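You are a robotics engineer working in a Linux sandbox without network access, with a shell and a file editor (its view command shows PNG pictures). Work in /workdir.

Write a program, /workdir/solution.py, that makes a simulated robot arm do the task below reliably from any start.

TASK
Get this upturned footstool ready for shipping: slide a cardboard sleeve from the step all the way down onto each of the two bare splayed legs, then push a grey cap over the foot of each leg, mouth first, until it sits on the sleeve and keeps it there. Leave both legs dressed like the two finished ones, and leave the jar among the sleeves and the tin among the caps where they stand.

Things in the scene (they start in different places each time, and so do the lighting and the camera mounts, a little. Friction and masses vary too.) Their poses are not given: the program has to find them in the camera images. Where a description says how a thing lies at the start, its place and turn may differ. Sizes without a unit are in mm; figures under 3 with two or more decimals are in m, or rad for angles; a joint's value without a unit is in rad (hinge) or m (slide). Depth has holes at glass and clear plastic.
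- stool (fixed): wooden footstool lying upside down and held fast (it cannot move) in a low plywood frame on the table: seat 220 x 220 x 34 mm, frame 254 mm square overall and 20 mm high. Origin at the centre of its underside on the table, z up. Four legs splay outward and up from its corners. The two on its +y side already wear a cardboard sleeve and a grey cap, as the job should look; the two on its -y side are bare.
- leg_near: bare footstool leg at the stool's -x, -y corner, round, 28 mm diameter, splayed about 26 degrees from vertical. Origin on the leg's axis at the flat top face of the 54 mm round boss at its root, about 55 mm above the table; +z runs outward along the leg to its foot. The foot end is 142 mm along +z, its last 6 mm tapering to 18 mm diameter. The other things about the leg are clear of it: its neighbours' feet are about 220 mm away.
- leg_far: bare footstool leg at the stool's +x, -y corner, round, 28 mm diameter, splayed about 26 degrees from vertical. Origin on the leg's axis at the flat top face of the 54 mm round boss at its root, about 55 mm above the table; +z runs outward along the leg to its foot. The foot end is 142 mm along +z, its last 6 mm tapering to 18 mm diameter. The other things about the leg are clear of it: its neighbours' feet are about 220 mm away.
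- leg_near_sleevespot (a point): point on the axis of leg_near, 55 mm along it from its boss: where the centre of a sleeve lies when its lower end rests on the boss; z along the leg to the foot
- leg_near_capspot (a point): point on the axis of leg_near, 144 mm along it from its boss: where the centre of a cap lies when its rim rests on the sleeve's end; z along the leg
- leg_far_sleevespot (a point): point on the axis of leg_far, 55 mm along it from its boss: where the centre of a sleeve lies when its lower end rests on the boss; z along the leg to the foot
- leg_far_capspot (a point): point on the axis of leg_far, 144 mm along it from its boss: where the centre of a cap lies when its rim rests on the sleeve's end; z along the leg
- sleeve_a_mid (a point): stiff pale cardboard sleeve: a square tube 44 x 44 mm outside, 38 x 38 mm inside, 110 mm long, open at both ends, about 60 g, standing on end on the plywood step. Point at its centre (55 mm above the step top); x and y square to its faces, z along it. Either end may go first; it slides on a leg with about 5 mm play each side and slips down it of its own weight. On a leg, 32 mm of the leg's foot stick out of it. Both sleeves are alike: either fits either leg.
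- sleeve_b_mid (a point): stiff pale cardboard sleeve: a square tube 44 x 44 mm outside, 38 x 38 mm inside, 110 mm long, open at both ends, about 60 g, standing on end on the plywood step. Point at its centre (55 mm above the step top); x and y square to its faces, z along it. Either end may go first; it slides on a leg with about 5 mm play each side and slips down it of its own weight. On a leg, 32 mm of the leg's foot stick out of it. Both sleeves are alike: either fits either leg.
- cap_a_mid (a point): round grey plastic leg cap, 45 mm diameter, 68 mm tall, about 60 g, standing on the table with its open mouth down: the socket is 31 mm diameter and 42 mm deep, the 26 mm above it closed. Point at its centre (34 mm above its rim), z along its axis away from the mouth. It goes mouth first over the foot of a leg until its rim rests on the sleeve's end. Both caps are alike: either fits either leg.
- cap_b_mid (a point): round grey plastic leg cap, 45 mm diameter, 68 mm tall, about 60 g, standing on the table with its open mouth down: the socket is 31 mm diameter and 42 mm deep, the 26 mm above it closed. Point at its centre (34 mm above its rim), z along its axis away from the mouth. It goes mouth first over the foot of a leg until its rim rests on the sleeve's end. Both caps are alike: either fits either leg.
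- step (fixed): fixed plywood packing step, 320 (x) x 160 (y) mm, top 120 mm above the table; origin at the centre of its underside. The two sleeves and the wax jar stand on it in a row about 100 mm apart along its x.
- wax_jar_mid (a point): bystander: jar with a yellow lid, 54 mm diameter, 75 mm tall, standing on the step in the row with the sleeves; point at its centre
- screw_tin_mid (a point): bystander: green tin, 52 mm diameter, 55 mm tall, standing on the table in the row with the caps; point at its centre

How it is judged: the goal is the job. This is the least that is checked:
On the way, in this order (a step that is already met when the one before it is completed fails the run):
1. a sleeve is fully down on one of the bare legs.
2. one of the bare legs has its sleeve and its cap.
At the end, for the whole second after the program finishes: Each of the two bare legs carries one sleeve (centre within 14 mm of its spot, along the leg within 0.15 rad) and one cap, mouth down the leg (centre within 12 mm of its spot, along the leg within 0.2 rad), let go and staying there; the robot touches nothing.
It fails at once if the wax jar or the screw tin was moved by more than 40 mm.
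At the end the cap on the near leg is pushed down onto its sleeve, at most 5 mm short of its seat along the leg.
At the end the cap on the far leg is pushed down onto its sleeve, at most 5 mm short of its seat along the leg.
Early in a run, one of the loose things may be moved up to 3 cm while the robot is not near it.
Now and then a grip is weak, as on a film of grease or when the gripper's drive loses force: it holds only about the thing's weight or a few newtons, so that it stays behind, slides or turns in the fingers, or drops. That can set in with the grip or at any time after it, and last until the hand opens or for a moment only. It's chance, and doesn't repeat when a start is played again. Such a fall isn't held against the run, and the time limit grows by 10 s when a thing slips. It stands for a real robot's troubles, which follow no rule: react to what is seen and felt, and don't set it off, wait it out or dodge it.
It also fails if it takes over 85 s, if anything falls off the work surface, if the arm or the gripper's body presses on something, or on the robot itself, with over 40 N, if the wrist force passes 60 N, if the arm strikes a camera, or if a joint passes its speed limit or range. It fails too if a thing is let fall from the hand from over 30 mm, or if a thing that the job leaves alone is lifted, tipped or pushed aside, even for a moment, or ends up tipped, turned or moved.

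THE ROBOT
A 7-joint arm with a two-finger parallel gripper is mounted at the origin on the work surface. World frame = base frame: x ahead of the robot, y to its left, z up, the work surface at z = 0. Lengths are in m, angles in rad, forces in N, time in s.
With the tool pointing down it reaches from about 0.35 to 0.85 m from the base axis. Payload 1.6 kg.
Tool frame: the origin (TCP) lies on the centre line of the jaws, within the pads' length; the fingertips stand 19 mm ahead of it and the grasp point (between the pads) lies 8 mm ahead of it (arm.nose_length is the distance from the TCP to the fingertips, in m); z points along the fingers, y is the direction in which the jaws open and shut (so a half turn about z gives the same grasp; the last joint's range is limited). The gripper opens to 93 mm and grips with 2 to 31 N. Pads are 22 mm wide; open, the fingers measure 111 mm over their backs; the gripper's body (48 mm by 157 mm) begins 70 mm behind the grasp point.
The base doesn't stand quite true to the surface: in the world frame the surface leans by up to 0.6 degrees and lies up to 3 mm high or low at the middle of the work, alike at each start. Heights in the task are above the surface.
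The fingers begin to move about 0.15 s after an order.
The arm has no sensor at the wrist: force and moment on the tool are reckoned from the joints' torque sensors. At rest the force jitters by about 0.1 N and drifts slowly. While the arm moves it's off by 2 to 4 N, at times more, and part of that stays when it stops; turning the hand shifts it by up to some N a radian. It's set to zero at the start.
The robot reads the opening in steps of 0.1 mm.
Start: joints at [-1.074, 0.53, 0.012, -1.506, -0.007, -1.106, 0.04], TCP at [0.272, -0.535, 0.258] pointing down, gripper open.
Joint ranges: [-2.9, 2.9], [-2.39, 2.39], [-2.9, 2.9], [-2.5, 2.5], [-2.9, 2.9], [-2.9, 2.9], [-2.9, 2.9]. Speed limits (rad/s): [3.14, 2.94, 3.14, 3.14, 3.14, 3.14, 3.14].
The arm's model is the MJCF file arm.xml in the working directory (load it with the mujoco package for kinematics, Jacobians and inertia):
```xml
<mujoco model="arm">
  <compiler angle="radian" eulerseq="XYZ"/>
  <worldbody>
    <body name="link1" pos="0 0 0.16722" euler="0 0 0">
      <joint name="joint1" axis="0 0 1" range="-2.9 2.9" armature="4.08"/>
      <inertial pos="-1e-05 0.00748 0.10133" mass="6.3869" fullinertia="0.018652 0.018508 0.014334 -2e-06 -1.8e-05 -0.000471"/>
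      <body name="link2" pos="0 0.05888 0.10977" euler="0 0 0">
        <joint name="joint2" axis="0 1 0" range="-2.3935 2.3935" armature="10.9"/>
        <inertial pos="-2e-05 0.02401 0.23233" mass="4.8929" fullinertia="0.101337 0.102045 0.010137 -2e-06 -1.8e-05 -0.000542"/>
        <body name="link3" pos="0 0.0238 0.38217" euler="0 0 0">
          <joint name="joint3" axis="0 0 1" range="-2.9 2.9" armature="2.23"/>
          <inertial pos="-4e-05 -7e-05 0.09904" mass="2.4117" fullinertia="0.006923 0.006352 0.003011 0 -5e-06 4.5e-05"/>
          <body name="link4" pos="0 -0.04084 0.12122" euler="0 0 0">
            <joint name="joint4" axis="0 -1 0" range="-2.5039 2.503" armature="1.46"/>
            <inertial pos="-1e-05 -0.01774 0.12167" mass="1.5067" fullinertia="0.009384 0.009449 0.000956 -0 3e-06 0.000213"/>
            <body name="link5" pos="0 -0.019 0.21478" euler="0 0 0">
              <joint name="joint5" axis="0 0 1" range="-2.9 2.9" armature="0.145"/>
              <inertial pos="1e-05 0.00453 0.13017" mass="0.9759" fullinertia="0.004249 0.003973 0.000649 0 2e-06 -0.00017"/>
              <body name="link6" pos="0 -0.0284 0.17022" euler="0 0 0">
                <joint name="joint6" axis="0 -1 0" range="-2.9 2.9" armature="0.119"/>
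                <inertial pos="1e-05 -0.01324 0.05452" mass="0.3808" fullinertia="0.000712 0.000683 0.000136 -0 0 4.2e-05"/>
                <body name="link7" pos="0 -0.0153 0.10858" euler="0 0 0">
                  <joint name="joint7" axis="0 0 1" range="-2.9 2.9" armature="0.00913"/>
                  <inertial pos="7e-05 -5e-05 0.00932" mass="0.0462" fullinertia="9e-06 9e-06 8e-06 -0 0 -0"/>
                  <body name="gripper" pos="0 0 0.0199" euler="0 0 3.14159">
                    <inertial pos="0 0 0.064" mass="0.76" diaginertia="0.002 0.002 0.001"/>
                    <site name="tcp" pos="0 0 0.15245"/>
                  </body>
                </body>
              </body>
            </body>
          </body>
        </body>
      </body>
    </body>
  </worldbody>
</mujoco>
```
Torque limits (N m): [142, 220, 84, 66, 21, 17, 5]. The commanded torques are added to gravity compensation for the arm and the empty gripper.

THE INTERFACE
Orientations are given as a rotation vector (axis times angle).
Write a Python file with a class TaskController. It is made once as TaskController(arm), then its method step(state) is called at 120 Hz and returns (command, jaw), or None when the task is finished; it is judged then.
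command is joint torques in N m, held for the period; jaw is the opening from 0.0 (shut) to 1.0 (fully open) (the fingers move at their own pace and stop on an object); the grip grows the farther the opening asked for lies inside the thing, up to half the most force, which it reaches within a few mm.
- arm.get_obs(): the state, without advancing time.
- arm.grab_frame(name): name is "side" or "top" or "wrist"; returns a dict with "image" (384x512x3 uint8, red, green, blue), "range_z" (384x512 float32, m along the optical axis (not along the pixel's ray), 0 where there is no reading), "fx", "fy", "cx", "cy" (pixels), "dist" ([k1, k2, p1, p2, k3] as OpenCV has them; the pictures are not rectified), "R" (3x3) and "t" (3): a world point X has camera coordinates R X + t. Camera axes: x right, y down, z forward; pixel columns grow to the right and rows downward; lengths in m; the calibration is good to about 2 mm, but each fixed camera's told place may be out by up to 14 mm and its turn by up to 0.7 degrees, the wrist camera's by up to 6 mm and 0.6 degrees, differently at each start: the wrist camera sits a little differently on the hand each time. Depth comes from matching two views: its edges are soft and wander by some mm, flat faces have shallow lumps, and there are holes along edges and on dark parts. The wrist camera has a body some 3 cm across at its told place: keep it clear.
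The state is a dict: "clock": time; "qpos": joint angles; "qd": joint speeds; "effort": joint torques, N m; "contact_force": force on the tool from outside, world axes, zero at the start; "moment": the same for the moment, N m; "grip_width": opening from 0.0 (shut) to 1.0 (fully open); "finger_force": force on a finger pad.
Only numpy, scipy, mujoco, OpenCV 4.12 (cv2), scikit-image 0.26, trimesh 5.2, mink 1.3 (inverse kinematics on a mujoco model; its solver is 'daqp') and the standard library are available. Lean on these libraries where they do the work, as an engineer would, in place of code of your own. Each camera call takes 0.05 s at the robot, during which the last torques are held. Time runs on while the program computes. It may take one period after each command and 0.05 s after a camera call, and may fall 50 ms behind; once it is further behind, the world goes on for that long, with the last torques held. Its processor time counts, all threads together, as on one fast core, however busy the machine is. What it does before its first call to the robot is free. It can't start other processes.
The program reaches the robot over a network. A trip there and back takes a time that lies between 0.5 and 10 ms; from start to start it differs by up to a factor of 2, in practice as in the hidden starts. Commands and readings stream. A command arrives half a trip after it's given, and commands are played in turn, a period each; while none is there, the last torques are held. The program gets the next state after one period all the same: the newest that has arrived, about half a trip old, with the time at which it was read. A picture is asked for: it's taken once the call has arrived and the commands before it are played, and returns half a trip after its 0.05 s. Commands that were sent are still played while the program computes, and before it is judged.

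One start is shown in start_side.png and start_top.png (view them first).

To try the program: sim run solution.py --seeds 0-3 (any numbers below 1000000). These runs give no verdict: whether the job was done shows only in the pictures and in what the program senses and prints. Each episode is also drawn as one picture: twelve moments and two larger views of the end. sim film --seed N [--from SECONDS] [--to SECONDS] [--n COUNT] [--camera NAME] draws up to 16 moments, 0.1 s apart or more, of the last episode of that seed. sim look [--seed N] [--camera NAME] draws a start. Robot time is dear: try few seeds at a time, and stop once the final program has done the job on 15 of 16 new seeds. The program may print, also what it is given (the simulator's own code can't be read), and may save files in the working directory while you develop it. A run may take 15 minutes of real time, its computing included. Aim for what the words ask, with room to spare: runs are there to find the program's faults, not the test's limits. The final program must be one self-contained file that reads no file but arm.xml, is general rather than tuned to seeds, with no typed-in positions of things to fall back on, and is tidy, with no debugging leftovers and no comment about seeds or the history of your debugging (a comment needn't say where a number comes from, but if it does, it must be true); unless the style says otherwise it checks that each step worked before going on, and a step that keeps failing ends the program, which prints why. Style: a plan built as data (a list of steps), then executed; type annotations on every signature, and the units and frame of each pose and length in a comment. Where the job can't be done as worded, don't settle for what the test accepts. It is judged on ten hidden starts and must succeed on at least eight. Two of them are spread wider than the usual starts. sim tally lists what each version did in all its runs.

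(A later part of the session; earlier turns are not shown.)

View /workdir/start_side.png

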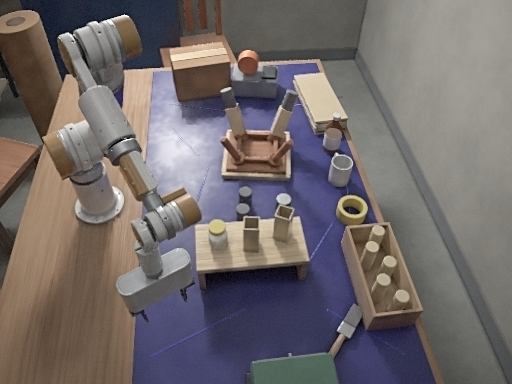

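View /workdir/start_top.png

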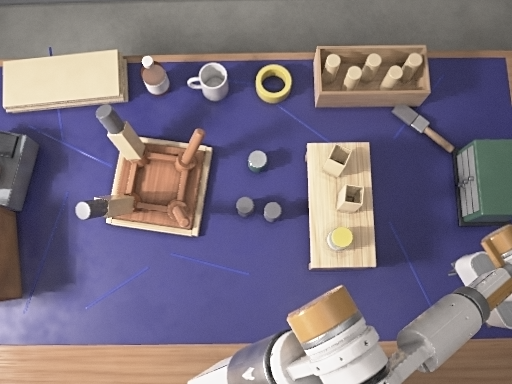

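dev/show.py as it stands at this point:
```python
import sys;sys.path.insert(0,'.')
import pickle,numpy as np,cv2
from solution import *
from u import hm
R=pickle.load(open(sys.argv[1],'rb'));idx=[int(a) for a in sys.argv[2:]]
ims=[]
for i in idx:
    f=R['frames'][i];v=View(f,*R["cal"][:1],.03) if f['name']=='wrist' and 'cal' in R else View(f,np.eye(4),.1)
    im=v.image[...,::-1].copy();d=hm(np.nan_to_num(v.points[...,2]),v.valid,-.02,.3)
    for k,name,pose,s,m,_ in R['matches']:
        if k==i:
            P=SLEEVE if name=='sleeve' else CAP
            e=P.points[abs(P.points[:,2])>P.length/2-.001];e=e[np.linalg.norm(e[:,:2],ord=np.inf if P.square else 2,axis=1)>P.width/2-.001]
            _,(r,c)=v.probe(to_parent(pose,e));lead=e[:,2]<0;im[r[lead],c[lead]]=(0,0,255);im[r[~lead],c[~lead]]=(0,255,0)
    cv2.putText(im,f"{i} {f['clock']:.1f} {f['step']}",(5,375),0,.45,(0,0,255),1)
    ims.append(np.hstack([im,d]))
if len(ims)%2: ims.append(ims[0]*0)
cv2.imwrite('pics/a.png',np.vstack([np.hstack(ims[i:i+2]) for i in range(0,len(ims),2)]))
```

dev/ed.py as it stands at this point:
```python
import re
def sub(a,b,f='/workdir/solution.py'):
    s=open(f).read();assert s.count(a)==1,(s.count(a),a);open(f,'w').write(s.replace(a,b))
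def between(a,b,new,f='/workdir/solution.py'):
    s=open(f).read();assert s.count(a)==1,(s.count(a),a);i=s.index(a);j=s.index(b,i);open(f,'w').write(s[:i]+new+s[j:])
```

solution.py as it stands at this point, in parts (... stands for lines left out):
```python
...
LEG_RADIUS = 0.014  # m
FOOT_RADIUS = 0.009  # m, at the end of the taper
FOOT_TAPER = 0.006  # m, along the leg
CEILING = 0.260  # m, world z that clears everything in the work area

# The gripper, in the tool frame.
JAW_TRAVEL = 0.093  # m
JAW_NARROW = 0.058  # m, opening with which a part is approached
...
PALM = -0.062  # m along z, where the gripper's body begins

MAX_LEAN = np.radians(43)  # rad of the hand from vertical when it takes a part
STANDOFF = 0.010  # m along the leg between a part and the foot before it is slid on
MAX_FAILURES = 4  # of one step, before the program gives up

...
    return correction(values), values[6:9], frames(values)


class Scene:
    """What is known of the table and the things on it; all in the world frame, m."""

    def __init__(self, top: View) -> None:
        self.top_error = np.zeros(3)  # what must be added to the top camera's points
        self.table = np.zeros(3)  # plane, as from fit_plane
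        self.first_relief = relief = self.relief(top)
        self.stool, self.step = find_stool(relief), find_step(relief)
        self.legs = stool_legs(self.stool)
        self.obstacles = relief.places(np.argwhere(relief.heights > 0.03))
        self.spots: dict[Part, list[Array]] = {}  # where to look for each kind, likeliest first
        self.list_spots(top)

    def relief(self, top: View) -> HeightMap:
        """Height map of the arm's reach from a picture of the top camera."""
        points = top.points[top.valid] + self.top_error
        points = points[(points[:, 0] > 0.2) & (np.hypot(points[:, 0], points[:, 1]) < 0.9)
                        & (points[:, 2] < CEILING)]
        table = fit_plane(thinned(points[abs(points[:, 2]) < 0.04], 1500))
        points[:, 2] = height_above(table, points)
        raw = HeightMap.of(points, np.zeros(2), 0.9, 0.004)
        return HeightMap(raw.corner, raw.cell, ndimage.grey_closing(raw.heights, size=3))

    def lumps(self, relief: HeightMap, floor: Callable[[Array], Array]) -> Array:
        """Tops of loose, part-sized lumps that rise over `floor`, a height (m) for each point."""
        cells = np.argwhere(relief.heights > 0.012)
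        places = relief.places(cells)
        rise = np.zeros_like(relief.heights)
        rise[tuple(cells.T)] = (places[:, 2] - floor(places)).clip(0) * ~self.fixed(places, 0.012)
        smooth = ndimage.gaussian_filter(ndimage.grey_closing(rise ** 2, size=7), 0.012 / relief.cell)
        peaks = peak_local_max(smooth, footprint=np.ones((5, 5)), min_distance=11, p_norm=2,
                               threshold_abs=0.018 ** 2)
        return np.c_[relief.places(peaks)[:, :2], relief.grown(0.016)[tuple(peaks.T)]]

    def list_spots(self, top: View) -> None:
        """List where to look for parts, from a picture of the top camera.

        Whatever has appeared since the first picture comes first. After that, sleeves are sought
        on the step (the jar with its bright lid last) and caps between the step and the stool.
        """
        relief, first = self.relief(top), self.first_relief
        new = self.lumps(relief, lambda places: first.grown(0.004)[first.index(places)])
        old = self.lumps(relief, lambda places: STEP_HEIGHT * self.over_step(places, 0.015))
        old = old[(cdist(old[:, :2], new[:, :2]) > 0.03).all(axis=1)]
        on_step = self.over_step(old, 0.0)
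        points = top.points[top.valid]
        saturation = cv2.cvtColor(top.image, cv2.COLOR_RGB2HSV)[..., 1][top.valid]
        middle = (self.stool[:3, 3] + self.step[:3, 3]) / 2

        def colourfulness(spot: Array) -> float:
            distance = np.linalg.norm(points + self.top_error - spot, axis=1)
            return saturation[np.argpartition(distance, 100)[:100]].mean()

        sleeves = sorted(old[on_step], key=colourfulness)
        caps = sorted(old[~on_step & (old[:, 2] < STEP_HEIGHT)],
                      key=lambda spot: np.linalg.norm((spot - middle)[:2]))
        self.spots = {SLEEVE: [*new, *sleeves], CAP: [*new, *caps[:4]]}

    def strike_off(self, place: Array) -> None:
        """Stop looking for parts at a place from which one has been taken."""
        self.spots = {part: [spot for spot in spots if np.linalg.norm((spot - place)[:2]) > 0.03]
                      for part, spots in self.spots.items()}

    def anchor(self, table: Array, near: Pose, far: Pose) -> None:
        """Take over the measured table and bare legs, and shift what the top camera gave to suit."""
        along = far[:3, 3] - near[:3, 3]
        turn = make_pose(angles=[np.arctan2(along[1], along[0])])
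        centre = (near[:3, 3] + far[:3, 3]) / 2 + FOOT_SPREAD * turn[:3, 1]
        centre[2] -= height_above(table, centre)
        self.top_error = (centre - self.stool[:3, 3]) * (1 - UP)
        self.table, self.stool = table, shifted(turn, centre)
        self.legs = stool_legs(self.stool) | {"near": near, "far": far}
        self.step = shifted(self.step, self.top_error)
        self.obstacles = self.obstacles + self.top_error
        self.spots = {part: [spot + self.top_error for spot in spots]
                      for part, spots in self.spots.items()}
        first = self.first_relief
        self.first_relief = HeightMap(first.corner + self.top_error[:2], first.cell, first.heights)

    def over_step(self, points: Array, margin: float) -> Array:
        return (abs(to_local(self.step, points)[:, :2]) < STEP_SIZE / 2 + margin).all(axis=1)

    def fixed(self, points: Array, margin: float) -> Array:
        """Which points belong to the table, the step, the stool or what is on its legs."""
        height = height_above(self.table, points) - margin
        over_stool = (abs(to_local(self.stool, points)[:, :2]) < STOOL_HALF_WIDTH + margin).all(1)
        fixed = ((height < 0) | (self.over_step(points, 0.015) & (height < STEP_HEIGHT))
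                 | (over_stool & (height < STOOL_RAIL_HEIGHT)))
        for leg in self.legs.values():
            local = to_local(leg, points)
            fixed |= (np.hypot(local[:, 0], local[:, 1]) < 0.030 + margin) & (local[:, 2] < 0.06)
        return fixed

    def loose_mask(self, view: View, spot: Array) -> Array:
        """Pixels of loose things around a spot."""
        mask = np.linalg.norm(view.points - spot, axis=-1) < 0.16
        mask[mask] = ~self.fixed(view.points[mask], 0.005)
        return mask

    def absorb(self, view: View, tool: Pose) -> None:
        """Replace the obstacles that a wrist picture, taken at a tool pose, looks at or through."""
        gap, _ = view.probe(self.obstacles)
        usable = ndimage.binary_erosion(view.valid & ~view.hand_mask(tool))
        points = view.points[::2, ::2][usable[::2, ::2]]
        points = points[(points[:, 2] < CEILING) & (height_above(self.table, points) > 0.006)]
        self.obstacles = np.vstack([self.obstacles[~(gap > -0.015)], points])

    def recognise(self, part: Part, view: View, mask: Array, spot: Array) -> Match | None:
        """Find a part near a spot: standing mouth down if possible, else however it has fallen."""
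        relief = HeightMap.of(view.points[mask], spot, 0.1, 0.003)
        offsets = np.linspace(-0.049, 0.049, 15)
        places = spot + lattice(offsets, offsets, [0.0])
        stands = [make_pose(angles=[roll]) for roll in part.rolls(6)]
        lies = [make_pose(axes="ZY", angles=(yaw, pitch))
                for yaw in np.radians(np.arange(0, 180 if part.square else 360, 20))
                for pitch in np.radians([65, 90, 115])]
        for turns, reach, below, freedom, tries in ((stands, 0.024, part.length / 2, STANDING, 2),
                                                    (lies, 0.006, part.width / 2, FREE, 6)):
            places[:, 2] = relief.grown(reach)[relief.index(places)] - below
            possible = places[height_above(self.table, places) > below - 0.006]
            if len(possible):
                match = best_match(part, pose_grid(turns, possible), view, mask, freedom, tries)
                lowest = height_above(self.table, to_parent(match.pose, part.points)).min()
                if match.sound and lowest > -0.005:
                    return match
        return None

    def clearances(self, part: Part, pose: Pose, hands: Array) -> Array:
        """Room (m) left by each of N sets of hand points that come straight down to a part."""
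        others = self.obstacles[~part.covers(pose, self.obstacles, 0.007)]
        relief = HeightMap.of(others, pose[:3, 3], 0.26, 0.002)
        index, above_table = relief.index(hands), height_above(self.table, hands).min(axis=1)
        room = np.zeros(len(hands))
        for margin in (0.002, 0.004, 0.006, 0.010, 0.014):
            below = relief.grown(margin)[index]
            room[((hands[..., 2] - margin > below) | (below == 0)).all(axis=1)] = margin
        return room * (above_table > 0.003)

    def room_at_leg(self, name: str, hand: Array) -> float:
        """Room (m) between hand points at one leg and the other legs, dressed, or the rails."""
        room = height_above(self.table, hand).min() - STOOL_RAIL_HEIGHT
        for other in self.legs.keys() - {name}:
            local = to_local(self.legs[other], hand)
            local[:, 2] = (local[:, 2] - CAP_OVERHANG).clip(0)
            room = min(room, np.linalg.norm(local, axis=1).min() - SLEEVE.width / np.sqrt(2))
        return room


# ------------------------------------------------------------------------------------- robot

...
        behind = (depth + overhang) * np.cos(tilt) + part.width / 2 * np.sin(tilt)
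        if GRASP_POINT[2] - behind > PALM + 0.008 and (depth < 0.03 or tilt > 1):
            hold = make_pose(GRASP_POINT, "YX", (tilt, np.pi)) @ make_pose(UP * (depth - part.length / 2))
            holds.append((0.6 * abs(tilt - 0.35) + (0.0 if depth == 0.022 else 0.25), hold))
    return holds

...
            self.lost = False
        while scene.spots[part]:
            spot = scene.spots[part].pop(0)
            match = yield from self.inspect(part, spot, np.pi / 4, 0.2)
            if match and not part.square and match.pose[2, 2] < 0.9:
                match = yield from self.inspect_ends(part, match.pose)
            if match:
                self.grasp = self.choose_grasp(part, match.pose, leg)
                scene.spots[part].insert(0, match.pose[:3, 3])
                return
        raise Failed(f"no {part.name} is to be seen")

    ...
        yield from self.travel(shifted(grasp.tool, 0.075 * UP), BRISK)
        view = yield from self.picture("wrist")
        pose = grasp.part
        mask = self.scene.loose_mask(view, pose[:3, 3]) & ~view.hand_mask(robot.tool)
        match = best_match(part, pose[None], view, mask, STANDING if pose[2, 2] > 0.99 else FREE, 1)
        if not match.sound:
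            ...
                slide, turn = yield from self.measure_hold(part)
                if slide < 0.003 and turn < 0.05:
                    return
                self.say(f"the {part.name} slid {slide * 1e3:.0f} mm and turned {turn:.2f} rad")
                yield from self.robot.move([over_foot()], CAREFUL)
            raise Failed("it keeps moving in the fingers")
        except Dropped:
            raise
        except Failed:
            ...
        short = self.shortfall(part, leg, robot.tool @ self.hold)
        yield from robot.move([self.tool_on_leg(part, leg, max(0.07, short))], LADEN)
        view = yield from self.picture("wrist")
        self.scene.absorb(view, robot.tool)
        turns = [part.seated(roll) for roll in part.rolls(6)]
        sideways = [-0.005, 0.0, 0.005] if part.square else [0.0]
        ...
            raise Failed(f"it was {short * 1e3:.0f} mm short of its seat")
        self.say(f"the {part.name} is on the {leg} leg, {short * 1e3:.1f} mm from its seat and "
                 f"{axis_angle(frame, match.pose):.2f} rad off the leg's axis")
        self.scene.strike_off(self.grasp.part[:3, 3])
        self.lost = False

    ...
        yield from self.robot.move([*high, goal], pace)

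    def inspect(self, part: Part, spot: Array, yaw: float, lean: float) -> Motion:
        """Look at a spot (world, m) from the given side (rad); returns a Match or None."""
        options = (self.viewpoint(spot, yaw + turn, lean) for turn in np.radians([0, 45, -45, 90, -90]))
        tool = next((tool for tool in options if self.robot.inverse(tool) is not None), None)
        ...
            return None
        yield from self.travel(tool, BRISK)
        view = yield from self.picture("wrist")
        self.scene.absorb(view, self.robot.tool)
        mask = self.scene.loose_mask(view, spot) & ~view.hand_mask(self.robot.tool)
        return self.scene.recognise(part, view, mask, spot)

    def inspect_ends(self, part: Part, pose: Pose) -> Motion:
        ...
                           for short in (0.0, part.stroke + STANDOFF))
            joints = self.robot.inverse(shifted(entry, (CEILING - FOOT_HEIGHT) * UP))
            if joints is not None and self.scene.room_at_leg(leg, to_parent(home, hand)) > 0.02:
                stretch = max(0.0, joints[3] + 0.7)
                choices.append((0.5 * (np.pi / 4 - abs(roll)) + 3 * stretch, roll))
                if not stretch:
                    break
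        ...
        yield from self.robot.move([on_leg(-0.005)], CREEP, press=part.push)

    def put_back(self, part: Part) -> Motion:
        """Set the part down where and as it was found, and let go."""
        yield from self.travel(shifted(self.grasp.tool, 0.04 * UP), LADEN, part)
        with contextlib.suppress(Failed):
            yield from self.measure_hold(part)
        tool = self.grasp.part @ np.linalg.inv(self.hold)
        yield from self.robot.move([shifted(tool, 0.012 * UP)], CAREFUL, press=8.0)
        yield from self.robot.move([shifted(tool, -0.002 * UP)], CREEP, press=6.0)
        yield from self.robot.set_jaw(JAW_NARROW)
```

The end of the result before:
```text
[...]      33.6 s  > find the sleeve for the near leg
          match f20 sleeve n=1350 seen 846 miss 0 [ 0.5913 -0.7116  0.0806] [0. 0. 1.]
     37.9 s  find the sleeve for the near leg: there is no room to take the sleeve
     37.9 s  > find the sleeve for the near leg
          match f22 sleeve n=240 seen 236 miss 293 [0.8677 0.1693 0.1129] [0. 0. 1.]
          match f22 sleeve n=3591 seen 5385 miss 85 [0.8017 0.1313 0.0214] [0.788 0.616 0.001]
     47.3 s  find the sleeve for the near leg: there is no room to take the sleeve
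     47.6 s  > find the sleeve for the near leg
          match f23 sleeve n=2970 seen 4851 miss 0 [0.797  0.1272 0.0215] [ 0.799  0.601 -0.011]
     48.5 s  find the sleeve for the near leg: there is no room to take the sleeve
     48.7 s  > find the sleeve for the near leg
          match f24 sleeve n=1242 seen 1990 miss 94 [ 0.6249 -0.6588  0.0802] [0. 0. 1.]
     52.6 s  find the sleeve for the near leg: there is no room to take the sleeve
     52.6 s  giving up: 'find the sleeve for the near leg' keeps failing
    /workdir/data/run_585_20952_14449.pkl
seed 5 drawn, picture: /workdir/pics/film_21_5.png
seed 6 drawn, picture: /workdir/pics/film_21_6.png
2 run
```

```bash
cd /workdir; python dev/show.py data/run_602*.pkl 9 10 11 16 24 26; cp pics/a.png pics/b.png; python dev/show.py data/run_585*.pkl 10 11 12 19 22 23
```

View /workdir/pics/b.png

View /workdir/pics/a.png

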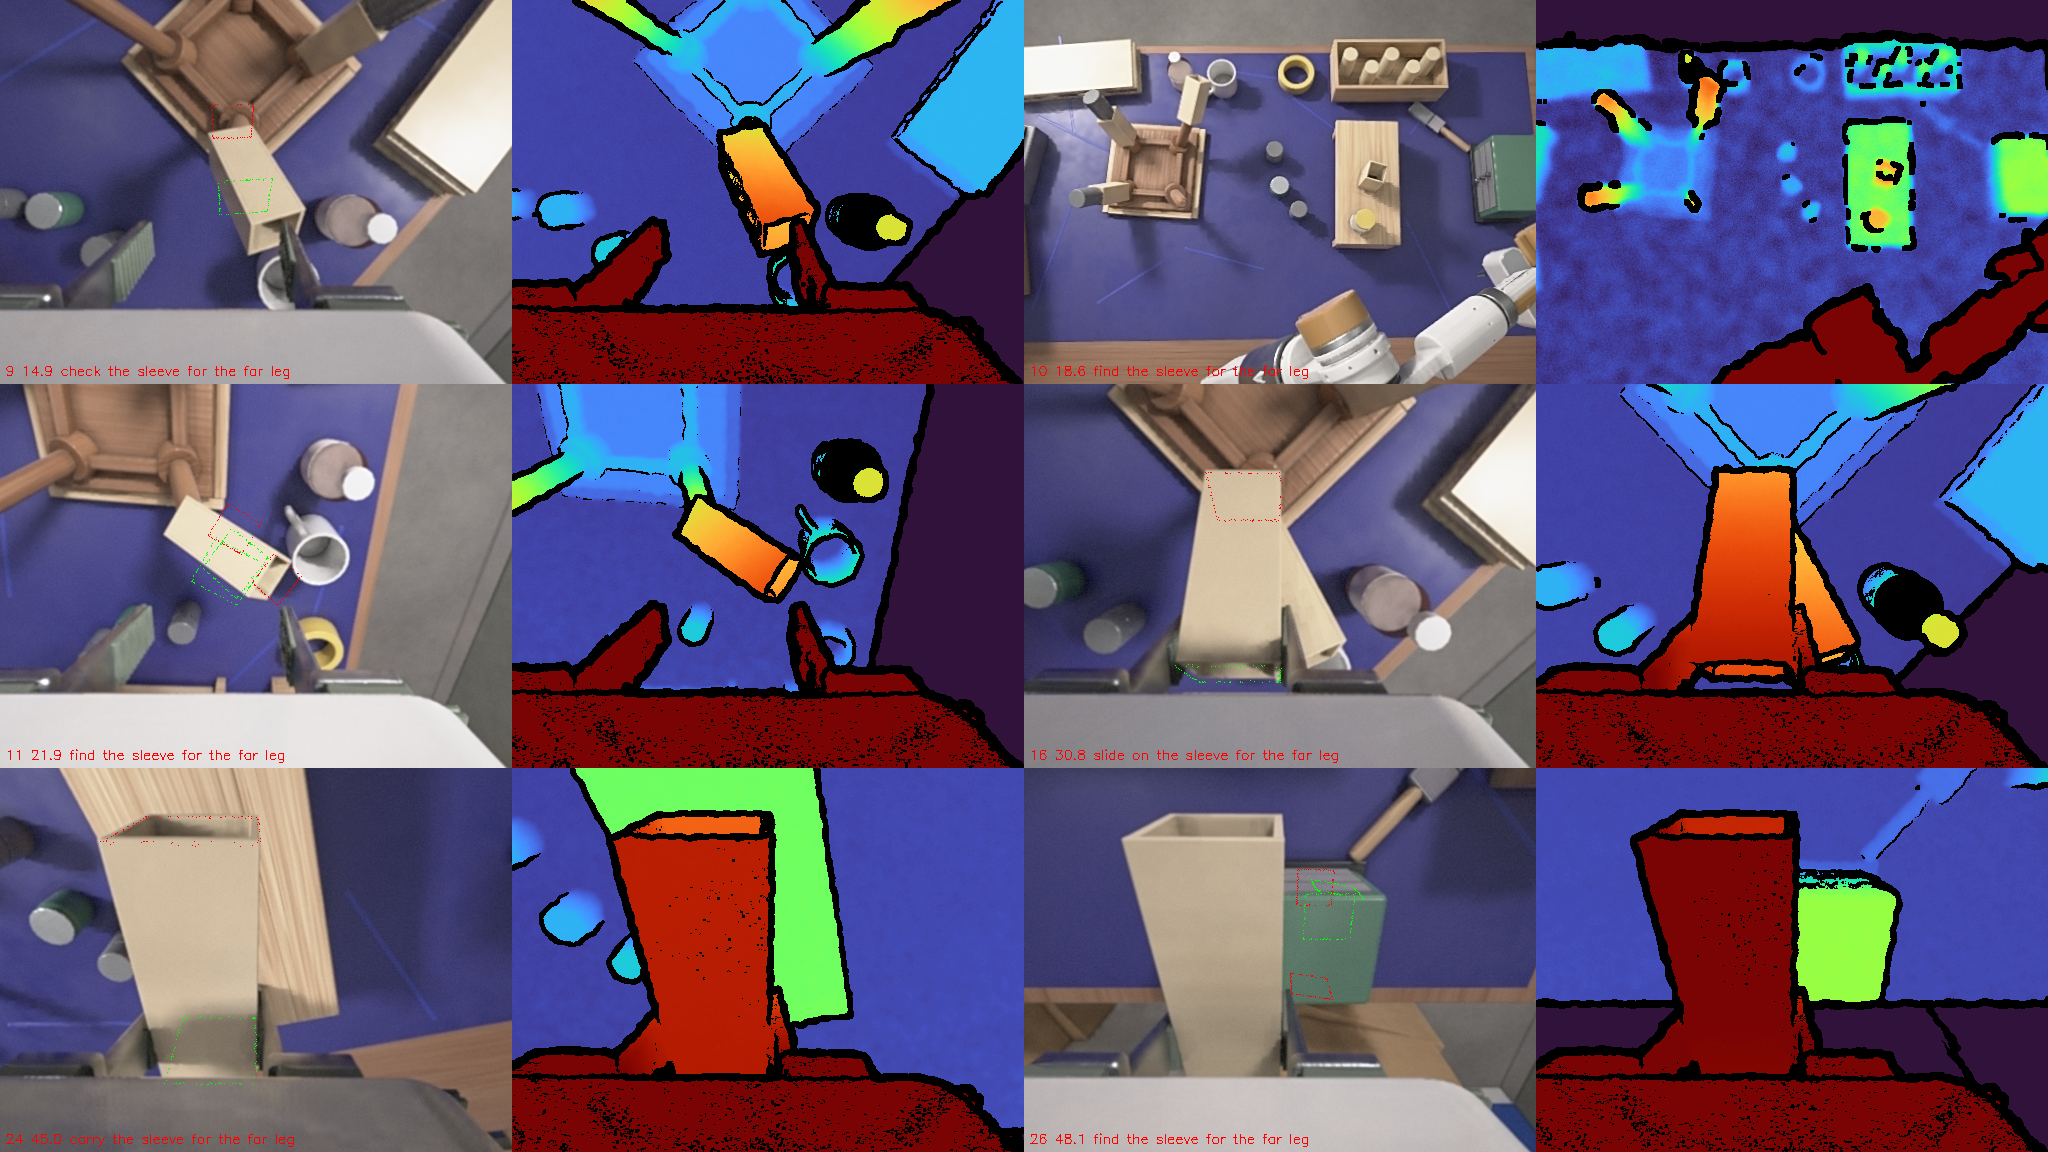

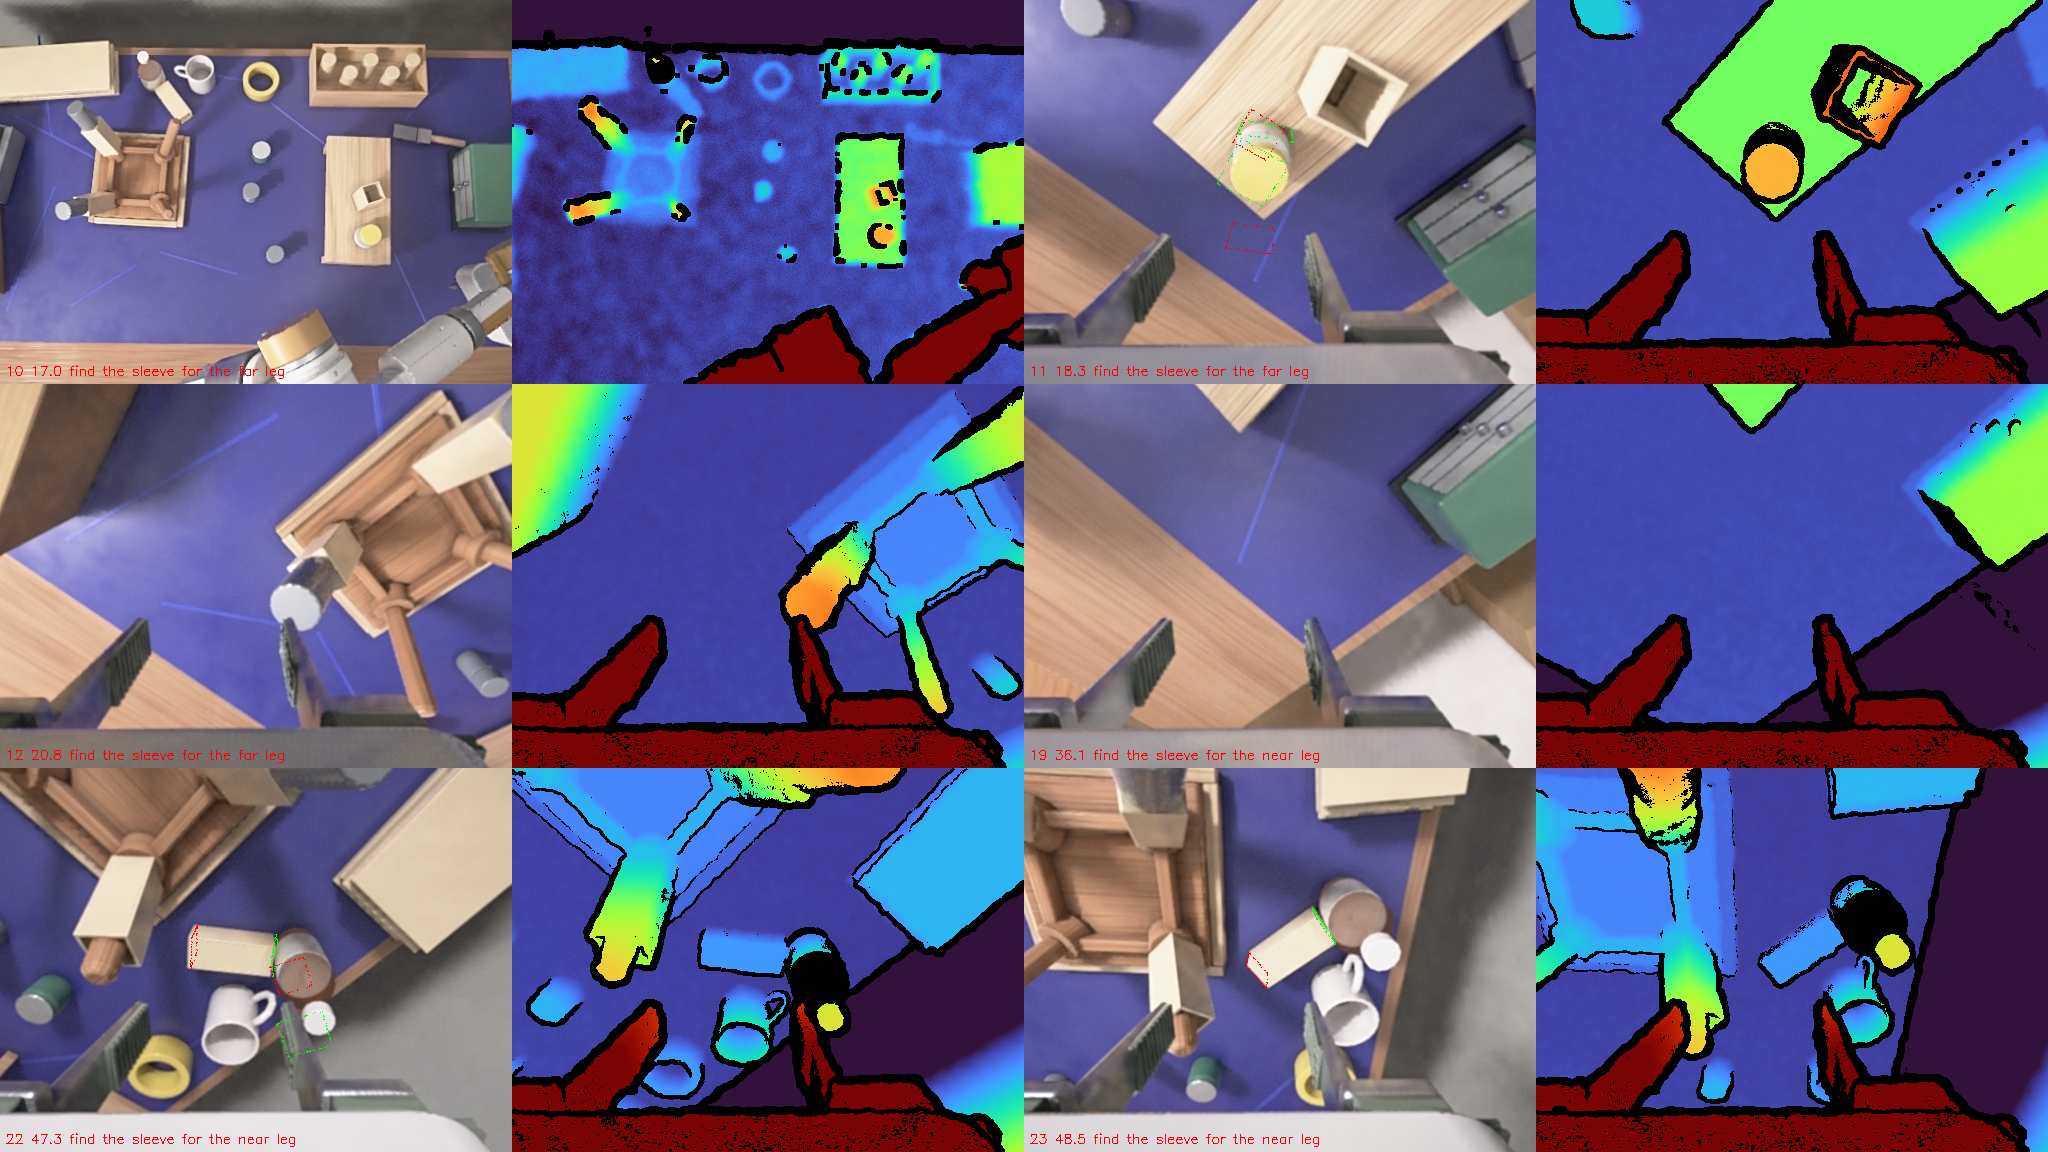

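```bash
cd /workdir; cat > dev/e5.py <<'E'
from ed import *
between('class Scene:','    def clearances(','''class Scene:
    """What is known of the table and the things on it; all in the world frame, m."""

    def __init__(self, top: View) -> None:
        self.first_top = top
        self.top_error = np.zeros(3)  # what must be added to the top camera's points
        self.table = np.zeros(3)  # plane, as from fit_plane
        relief = self.relief(top)
        self.stool, self.step = find_stool(relief), find_step(relief)
        self.legs = stool_legs(self.stool)
        self.worn = [(part, name) for part in (SLEEVE, CAP) for name in self.legs if "finished" in name]
        self.obstacles = relief.places(np.argwhere(relief.heights > 0.03))
        self.spots: dict[Part, list[Array]] = {}  # where to look for each kind, likeliest first

    def anchor(self, table: Array, near: Pose, far: Pose) -> None:
        """Take over the measured table and bare legs, and shift what the top camera gave to suit."""
        along = far[:3, 3] - near[:3, 3]
        turn = make_pose(angles=[np.arctan2(along[1], along[0])])
        centre = (near[:3, 3] + far[:3, 3]) / 2 + FOOT_SPREAD * turn[:3, 1]
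        centre[2] -= height_above(table, centre)
        self.top_error = (centre - self.stool[:3, 3]) * (1 - UP)
        self.table, self.stool = table, shifted(turn, centre)
        self.legs = stool_legs(self.stool) | {"near": near, "far": far}
        self.step = shifted(self.step, self.top_error)
        self.obstacles = self.obstacles + self.top_error
        self.list_spots(self.first_top)

    def over_step(self, points: Array, margin: float) -> Array:
        return (abs(to_local(self.step, points)[:, :2]) < STEP_SIZE / 2 + margin).all(axis=1)

    def fixed(self, points: Array, margin: float) -> Array:
        """Which points belong to the table, the step, the stool or what its legs wear."""
        height = height_above(self.table, points) - margin
        over_stool = (abs(to_local(self.stool, points)[:, :2]) < STOOL_HALF_WIDTH + margin).all(1)
        fixed = ((height < 0) | (self.over_step(points, 0.015) & (height < STEP_HEIGHT))
                 | (over_stool & (height < STOOL_RAIL_HEIGHT + 0.005)))
        for leg in self.legs.values():
            fixed |= leg_distance(leg, points) < 2 * margin - 0.005
        for part, name in self.worn:
            fixed |= part.covers(self.legs[name] @ part.seated(np.pi / 4), points, margin + 0.009)
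        return fixed

    def relief(self, top: View) -> HeightMap:
        """Height map of the arm's reach from a picture of the top camera."""
        points = top.points[top.valid] + self.top_error
        points = points[(points[:, 0] > 0.2) & (np.hypot(points[:, 0], points[:, 1]) < REACH)
                        & (points[:, 2] < CEILING)]
        table = fit_plane(thinned(points[abs(points[:, 2]) < 0.04], 1500))
        points[:, 2] = height_above(table, points)
        raw = HeightMap.of(points, np.zeros(2), REACH, 0.004)
        return HeightMap(raw.corner, raw.cell, ndimage.grey_closing(raw.heights, size=3))

    def lumps(self, top: View) -> Array:
        """Tops of the loose things in a picture of the top camera."""
        relief = self.relief(top)
        cells = np.argwhere(relief.heights > 0.012)
        places = relief.places(cells)
        rise = np.zeros_like(relief.heights)
        rise[tuple(cells.T)] = ((places[:, 2] - STEP_HEIGHT * self.over_step(places, 0.015))
                                * ~self.fixed(places, 0.015))
        smooth = ndimage.gaussian_filter(ndimage.grey_closing(rise ** 2, size=7), 0.012 / relief.cell)
        peaks = peak_local_max(smooth, footprint=np.ones((5, 5)), min_distance=11, p_norm=2,
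                               threshold_abs=0.018 ** 2)
        return np.c_[relief.places(peaks)[:, :2], relief.grown(0.016)[tuple(peaks.T)]]

    def changes(self, top: View) -> Array:
        """Middles of the patches that have both risen and changed colour since the first picture."""
        recoloured = cv2.absdiff(top.image, self.first_top.image).max(axis=-1) > 25
        risen = ~(top.depth > self.first_top.depth - 0.012)
        arm = ndimage.binary_dilation(top.points[..., 2] > CEILING + 0.02, iterations=9)
        labels, count = ndimage.label(ndimage.binary_opening(recoloured & risen & ~arm, iterations=2))
        middles = []
        for label in range(1, count + 1):
            points = top.points[(labels == label) & top.valid] + self.top_error
            points = points[~self.fixed(points, 0.01) & (np.hypot(points[:, 0], points[:, 1]) < REACH)]
            if len(points) > 30:
                middles.append(np.median(points, axis=0))
        return np.reshape(middles, (-1, 3))

    def list_spots(self, top: View) -> None:
        """List where to look for parts, from a picture of the top camera.

        Whatever has appeared since the first picture comes first. After that, sleeves are sought
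        on the step (the jar with its bright lid last) and caps between the step and the stool.
        """
        new, old = self.changes(top), self.lumps(top)
        old = old[(cdist(old[:, :2], new[:, :2]) > 0.03).all(axis=1)]
        on_step = self.over_step(old, 0.0)
        points = top.points[top.valid] + self.top_error
        saturation = cv2.cvtColor(top.image, cv2.COLOR_RGB2HSV)[..., 1][top.valid]
        middle = (self.stool[:3, 3] + self.step[:3, 3]) / 2

        def colourfulness(spot: Array) -> float:
            return saturation[np.argpartition(np.linalg.norm(points - spot, axis=1), 100)[:100]].mean()

        sleeves = sorted(old[on_step], key=colourfulness)
        caps = sorted(old[~on_step & (old[:, 2] < STEP_HEIGHT)],
                      key=lambda spot: np.linalg.norm((spot - middle)[:2]))
        self.spots = {SLEEVE: [*new, *sleeves], CAP: [*new, *caps[:5]]}

    def put_on(self, part: Part, leg: str, taken_from: Array) -> None:
        """Note that a leg wears a part, and stop looking where that part was."""
        self.worn.append((part, leg))
        self.spots = {kind: [spot for spot in spots if np.linalg.norm((spot - taken_from)[:2]) > 0.03]
                      for kind, spots in self.spots.items()}

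    def loose_mask(self, view: View, spot: Array, tool: Pose) -> Array:
        """Pixels of loose things around a spot, in a wrist picture taken at a tool pose."""
        mask = (np.linalg.norm(view.points - spot, axis=-1) < 0.16) & ~view.hand_mask(tool)
        mask[mask] = ~self.fixed(view.points[mask], 0.005)
        return mask

    def absorb(self, view: View, spot: Array, tool: Pose) -> None:
        """Renew the obstacles from a wrist picture of a spot, taken at a tool pose."""
        gap, _ = view.probe(self.obstacles)
        stale = (gap > -0.015) | (np.linalg.norm((self.obstacles - spot)[:, :2], axis=1) < 0.06)
        usable = ndimage.binary_erosion(view.valid & ~view.hand_mask(tool))
        points = view.points[::2, ::2][usable[::2, ::2]]
        points = points[(points[:, 2] < CEILING) & (height_above(self.table, points) > 0.006)]
        self.obstacles = np.vstack([self.obstacles[~stale], points])

    def recognise(self, part: Part, view: View, mask: Array, spot: Array) -> Pose | None:
        """Find a part near a spot: standing as at first if possible, else however it has fallen."""
        cloud = view.points[mask]
        relief = HeightMap.of(cloud, spot, 0.1, 0.003)
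        offsets = np.linspace(-0.049, 0.049, 15)
        places = spot + lattice(offsets, offsets, [0.0])

        def under_top(turns: list[Pose], reach: float, depth: float) -> Array:
            """Poses centred a depth (m) under the highest point within a reach (m) of each place."""
            places[:, 2] = relief.grown(reach)[relief.index(places)] - depth
            return pose_grid(turns, places[height_above(self.table, places) > part.width / 2 - 0.008])

        standing = under_top([make_pose(angles=[roll]) for roll in part.rolls(6)], 0.024, part.length / 2)
        fallen = np.concatenate([
            under_top([make_pose(axes="ZY", angles=(yaw, pitch)) for yaw in np.radians(range(0, 360, 20))],
                      0.006, part.width / 2 / np.sin(pitch))
            for pitch in np.radians([40, 65, 90] + ([] if part.square else [115]))])
        for guesses, freedom, tries in ((standing, STANDING, 2), (fallen, FREE, 8)):
            if len(guesses):
                match = best_match(part, guesses, view, mask, freedom, tries)
                lowest = height_above(self.table, to_parent(match.pose, part.points)).min()
                within, around = (part.covers(match.pose, cloud, margin).sum() for margin in (0.004, 0.014))
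                if match.sound and lowest > -0.005 and around < 1.2 * within:
                    return match.pose
        return None

''')
sub('''CEILING = 0.260  # m, world z that clears everything in the work area
''','''CEILING = 0.260  # m, world z that clears everything in the work area
REACH = 0.9  # m from the base axis, beyond which nothing is looked for
''')
sub('''            match = yield from self.inspect(part, spot, np.pi / 4, 0.2)
            if match and not part.square and match.pose[2, 2] < 0.9:
                match = yield from self.inspect_ends(part, match.pose)
            if match:
                self.grasp = self.choose_grasp(part, match.pose, leg)
                scene.spots[part].insert(0, match.pose[:3, 3])
''','''            pose = yield from self.inspect(part, spot, np.pi / 4, 0.2)
            if pose is not None and not part.square and pose[2, 2] < 0.9:
                pose = yield from self.inspect_ends(part, pose)
            if pose is not None:
                self.grasp = self.choose_grasp(part, pose, leg)
                scene.spots[part].insert(0, pose[:3, 3])
''')
sub("self.scene.loose_mask(view, pose[:3, 3]) & ~view.hand_mask(robot.tool)","self.scene.loose_mask(view, pose[:3, 3], robot.tool)")
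sub('''        self.scene.absorb(view, self.robot.tool)
        mask = self.scene.loose_mask(view, spot) & ~view.hand_mask(self.robot.tool)
''','''        self.scene.absorb(view, spot, self.robot.tool)
        mask = self.scene.loose_mask(view, spot, self.robot.tool)
''')
sub("returns a Match or None.","returns the part's pose or None.")
sub("self.scene.absorb(view, robot.tool)","self.scene.absorb(view, frame[:3, 3], robot.tool)")
sub("self.scene.strike_off(self.grasp.part[:3, 3])","self.scene.put_on(part, leg, self.grasp.part[:3, 3])")
sub('''                self.say(f"the {part.name} slid {slide * 1e3:.0f} mm and turned {turn:.2f} rad")
''','''                self.say(f"the {part.name} slid {slide * 1e3:.0f} mm and turned {turn:.2f} rad")
                if axis_angle(self.grasp.hold, self.hold) > MAX_TURN:
                    break
''')
sub('''STANDOFF =''','''MAX_TURN = 0.55  # rad that a part may have turned in the fingers and still be used
STANDOFF =''')
sub('''        tool = self.grasp.part @ np.linalg.inv(self.hold)
''','''        tool = self.grasp.part @ np.linalg.inv(self.hold)
        if axis_angle(tool, self.grasp.tool) > MAX_TURN or self.robot.inverse(tool) is None:
            was, hangs = (to_parent(self.grasp.tool @ hold, part.points)[:, 2].min()
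                          for hold in (self.grasp.hold, self.hold))
            tool = shifted(self.grasp.tool, (was - hangs) * UP)
''')
sub('"""Set the part down where and as it was found, and let go."""','"""Set the part down where it was found, if possible turned as it was, and let go."""')
sub('''                stretch = max(0.0, joints[3] + 0.7)
                choices.append((0.5 * (np.pi / 4 - abs(roll)) + 3 * stretch, roll))''','''                stretch = max(0.0, joints[3] + 0.6)
                choices.append((0.5 * (np.pi / 4 - abs(roll)) + 2 * stretch, roll))''')
sub("else 0.25), hold","else 0.4), hold")
E
python dev/e5.py
cat > dev/t4.py <<'E'
import sys,time,glob;sys.path.insert(0,'.')
import pickle,numpy as np,cv2
import solution as S
from solution import *
np.set_printoptions(precision=3,suppress=True,linewidth=200)
def load(fn):
    R=pickle.load(open(fn,'rb'));F=R['frames'];sc=Scene(View(F[1],np.eye(4),.1));L=R['scene']['legs'];sc.anchor(R['scene']['table'],L['near'],L['far']);return R,F,sc
if __name__=='__main__':
  m=mujoco.MjModel.from_xml_path('arm.xml');c=mink.Configuration(m)
  bm=S.best_match
  def spy(part,g,view,mask,fr,tr):
    r=bm(part,g,view,mask,fr,tr);cl=view.points[mask];a,b=(part.covers(r.pose,cl,k).sum() for k in(.004,.014))
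    print(f'     n={len(g)} seen {r.seen*1e6:.0f} miss {r.missing*1e6:.0f} around {b/max(a,1):.2f}',r.pose[:3,3],r.pose[:3,2]);return r
  S.best_match=spy
  for fn in sorted(glob.glob(sys.argv[1])):
    R,F,sc=load(fn);print(fn,{k.name:np.array(v) for k,v in sc.spots.items()})
    for i,f in enumerate(F):
        if f['name']=='top' and i>1: t=time.process_time();print(i,'changes',sc.changes(View(f,np.eye(4),.1)),time.process_time()-t)
        elif f['step'].startswith('find'):
            v=View(f,R['cal'][0],.03);c.update(f['q']);tool=c.get_transform_frame_to_world('tcp','site').as_matrix()
            ms=[x for x in R['matches'] if x[0]==i]
            if not ms: continue
            spot=ms[-1][2][:3,3]+[.01,-.01,.02];part=SLEEVE if 'sleeve' in f['step'] else CAP
            t=time.process_time();p=sc.recognise(part,v,sc.loose_mask(v,spot,tool),spot);print(i,part.name,p is not None,round(time.process_time()-t,2))
E
export OMP_NUM_THREADS=1 OPENBLAS_NUM_THREADS=1; python dev/t4.py 'data/run_*'
```

```text
data/run_585_20952_14449.pkl {'sleeve': array([[ 0.612, -0.34 ,  0.203],
       [ 0.524, -0.368,  0.207],
       [ 0.42 , -0.364,  0.2  ]]), 'cap': array([[ 0.544, -0.084,  0.079],
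       [ 0.652, -0.104,  0.057],
       [ 0.396, -0.136,  0.073],
       [ 0.824, -0.112,  0.046],
       [ 0.84 ,  0.064,  0.074]])}
     n=912 seen 2229 miss 0 around 1.00 [ 0.611 -0.339  0.175] [0. 0. 1.]
5 sleeve True 0.05
10 changes [[ 0.801  0.135  0.037]
 [ 0.376 -0.154  0.061]] 0.02432593900000002
     n=726 seen 261 miss 241 around 1.20 [ 0.418 -0.377  0.142] [0. 0. 1.]
     n=3078 seen 322 miss 259 around 1.03 [ 0.428 -0.371  0.142] [ 0.007 -0.004  1.   ]
11 sleeve False 0.17
     n=900 seen 1942 miss 0 around 1.00 [ 0.513 -0.367  0.176] [0. 0. 1.]
13 sleeve True 0.05
     n=1350 seen 885 miss 0 around 1.74 [ 0.625 -0.697  0.08 ] [0. 0. 1.]
     n=10530 seen 5179 miss 0 around 1.52 [ 0.55  -0.666  0.113] [-1.    -0.01   0.005]
20 sleeve False 0.43
     n=402 seen 175 miss 695 around 1.66 [0.85  0.173 0.113] [0. 0. 1.]
     n=5148 seen 5561 miss 55 around 1.03 [0.801 0.131 0.021] [-0.788 -0.616  0.001]
22 sleeve True 0.22
     n=288 seen 1238 miss 1414 around 1.30 [0.858 0.108 0.031] [0. 0. 1.]
     n=4950 seen 4863 miss 0 around 1.00 [0.797 0.127 0.022] [ 0.799  0.601 -0.011]
23 sleeve True 0.19
     n=1236 seen 2074 miss 155 around 1.62 [ 0.59  -0.659  0.08 ] [0. 0. 1.]
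     n=8136 seen 5839 miss 244 around 1.39 [ 0.584 -0.659  0.113] [ 1.     0.002 -0.001]
24 sleeve False 0.33
data/run_602_20951_14476.pkl {'sleeve': array([[ 0.632, -0.296,  0.208],
       [ 0.532, -0.308,  0.199],
       [ 0.428, -0.284,  0.201]]), 'cap': array([[ 0.616, -0.064,  0.072],
       [ 0.54 , -0.088,  0.061],
       [ 0.472, -0.14 ,  0.073],
       [ 0.82 ,  0.068,  0.065],
       [ 0.828, -0.152,  0.043]])}
     n=906 seen 1966 miss 0 around 1.00 [ 0.643 -0.303  0.175] [0. 0. 1.]
5 sleeve True 0.05
10 changes [[ 0.737  0.11   0.214]
 [ 0.641 -0.088  0.045]] 0.02452723999999984
     n=1008 seen 12 miss 819 around 2.24 [0.801 0.025 0.029] [0. 0. 1.]
     n=4860 seen 3547 miss 91 around 1.00 [0.732 0.11  0.189] [ 0.749 -0.284  0.599]
11 sleeve True 0.18
     n=918 seen 2664 miss 10 around 1.00 [ 0.543 -0.319  0.175] [0. 0. 1.]
12 sleeve True 0.05
     n=1350 seen 792 miss 0 around 1.76 [ 0.626 -0.678  0.08 ] [0. 0. 1.]
     n=11124 seen 4836 miss 23 around 1.38 [ 0.615 -0.695  0.113] [ 0.199  0.98  -0.005]
26 sleeve False 0.34
     n=1170 seen 1659 miss 114 around 1.26 [ 0.629 -0.66   0.08 ] [0. 0. 1.]
     n=6696 seen 3915 miss 80 around 1.05 [ 0.629 -0.693  0.113] [ 0.037  0.999 -0.008]
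27 sleeve True 0.21
     n=486 seen 845 miss 60 around 1.33 [ 0.63  -0.657  0.08 ] [0. 0. 1.]
     n=1620 seen 925 miss 0 around 1.13 [ 0.635 -0.695  0.114] [-0.043  0.999 -0.02 ]
28 sleeve True 0.1
     n=1182 seen 2105 miss 513 around 1.28 [ 0.873 -0.271  0.066] [0. 0. 1.]
     n=5040 seen 1702 miss 1156 around 1.55 [ 0.859 -0.271  0.07 ] [-0.912  0.009  0.41 ]
29 sleeve False 0.2
     n=810 seen 43 miss 870 around 1.68 [ 0.66  -0.087  0.04 ] [0.359 0.603 0.712]
30 sleeve False 0.05
     n=1350 seen 1708 miss 117 around 1.49 [ 0.63  -0.659  0.08 ] [0. 0. 1.]
     n=11016 seen 5185 miss 159 around 1.20 [ 0.601 -0.659  0.113] [ 1.    -0.023 -0.002]
33 sleeve False 0.28
     n=804 seen 1274 miss 1182 around 1.27 [ 0.863 -0.455  0.066] [0. 0. 1.]
     n=2592 seen 378 miss 534 around 1.29 [ 0.792 -0.403  0.08 ] [-0.185  0.982  0.021]
34 sleeve False 0.13
     n=660 seen 1643 miss 792 around 1.42 [ 0.912 -0.376  0.046] [0. 0. 1.]
     n=1134 seen 386 miss 451 around 1.06 [ 0.855 -0.354  0.1  ] [-0.766  0.641 -0.046]
35 sleeve False 0.1
     n=624 seen 907 miss 421 around 1.43 [0.85  0.    0.032] [0. 0. 1.]
     n=1944 seen 268 miss 581 around 1.57 [0.839 0.017 0.051] [-0.436  0.392  0.81 ]
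36 sleeve False 0.13
     n=1350 seen 1716 miss 167 around 1.54 [ 0.504 -0.659  0.081] [0. 0. 1.]
     n=11070 seen 5772 miss 233 around 1.40 [ 0.552 -0.659  0.113] [ 1.    -0.005 -0.004]
37 sleeve False 0.39
```

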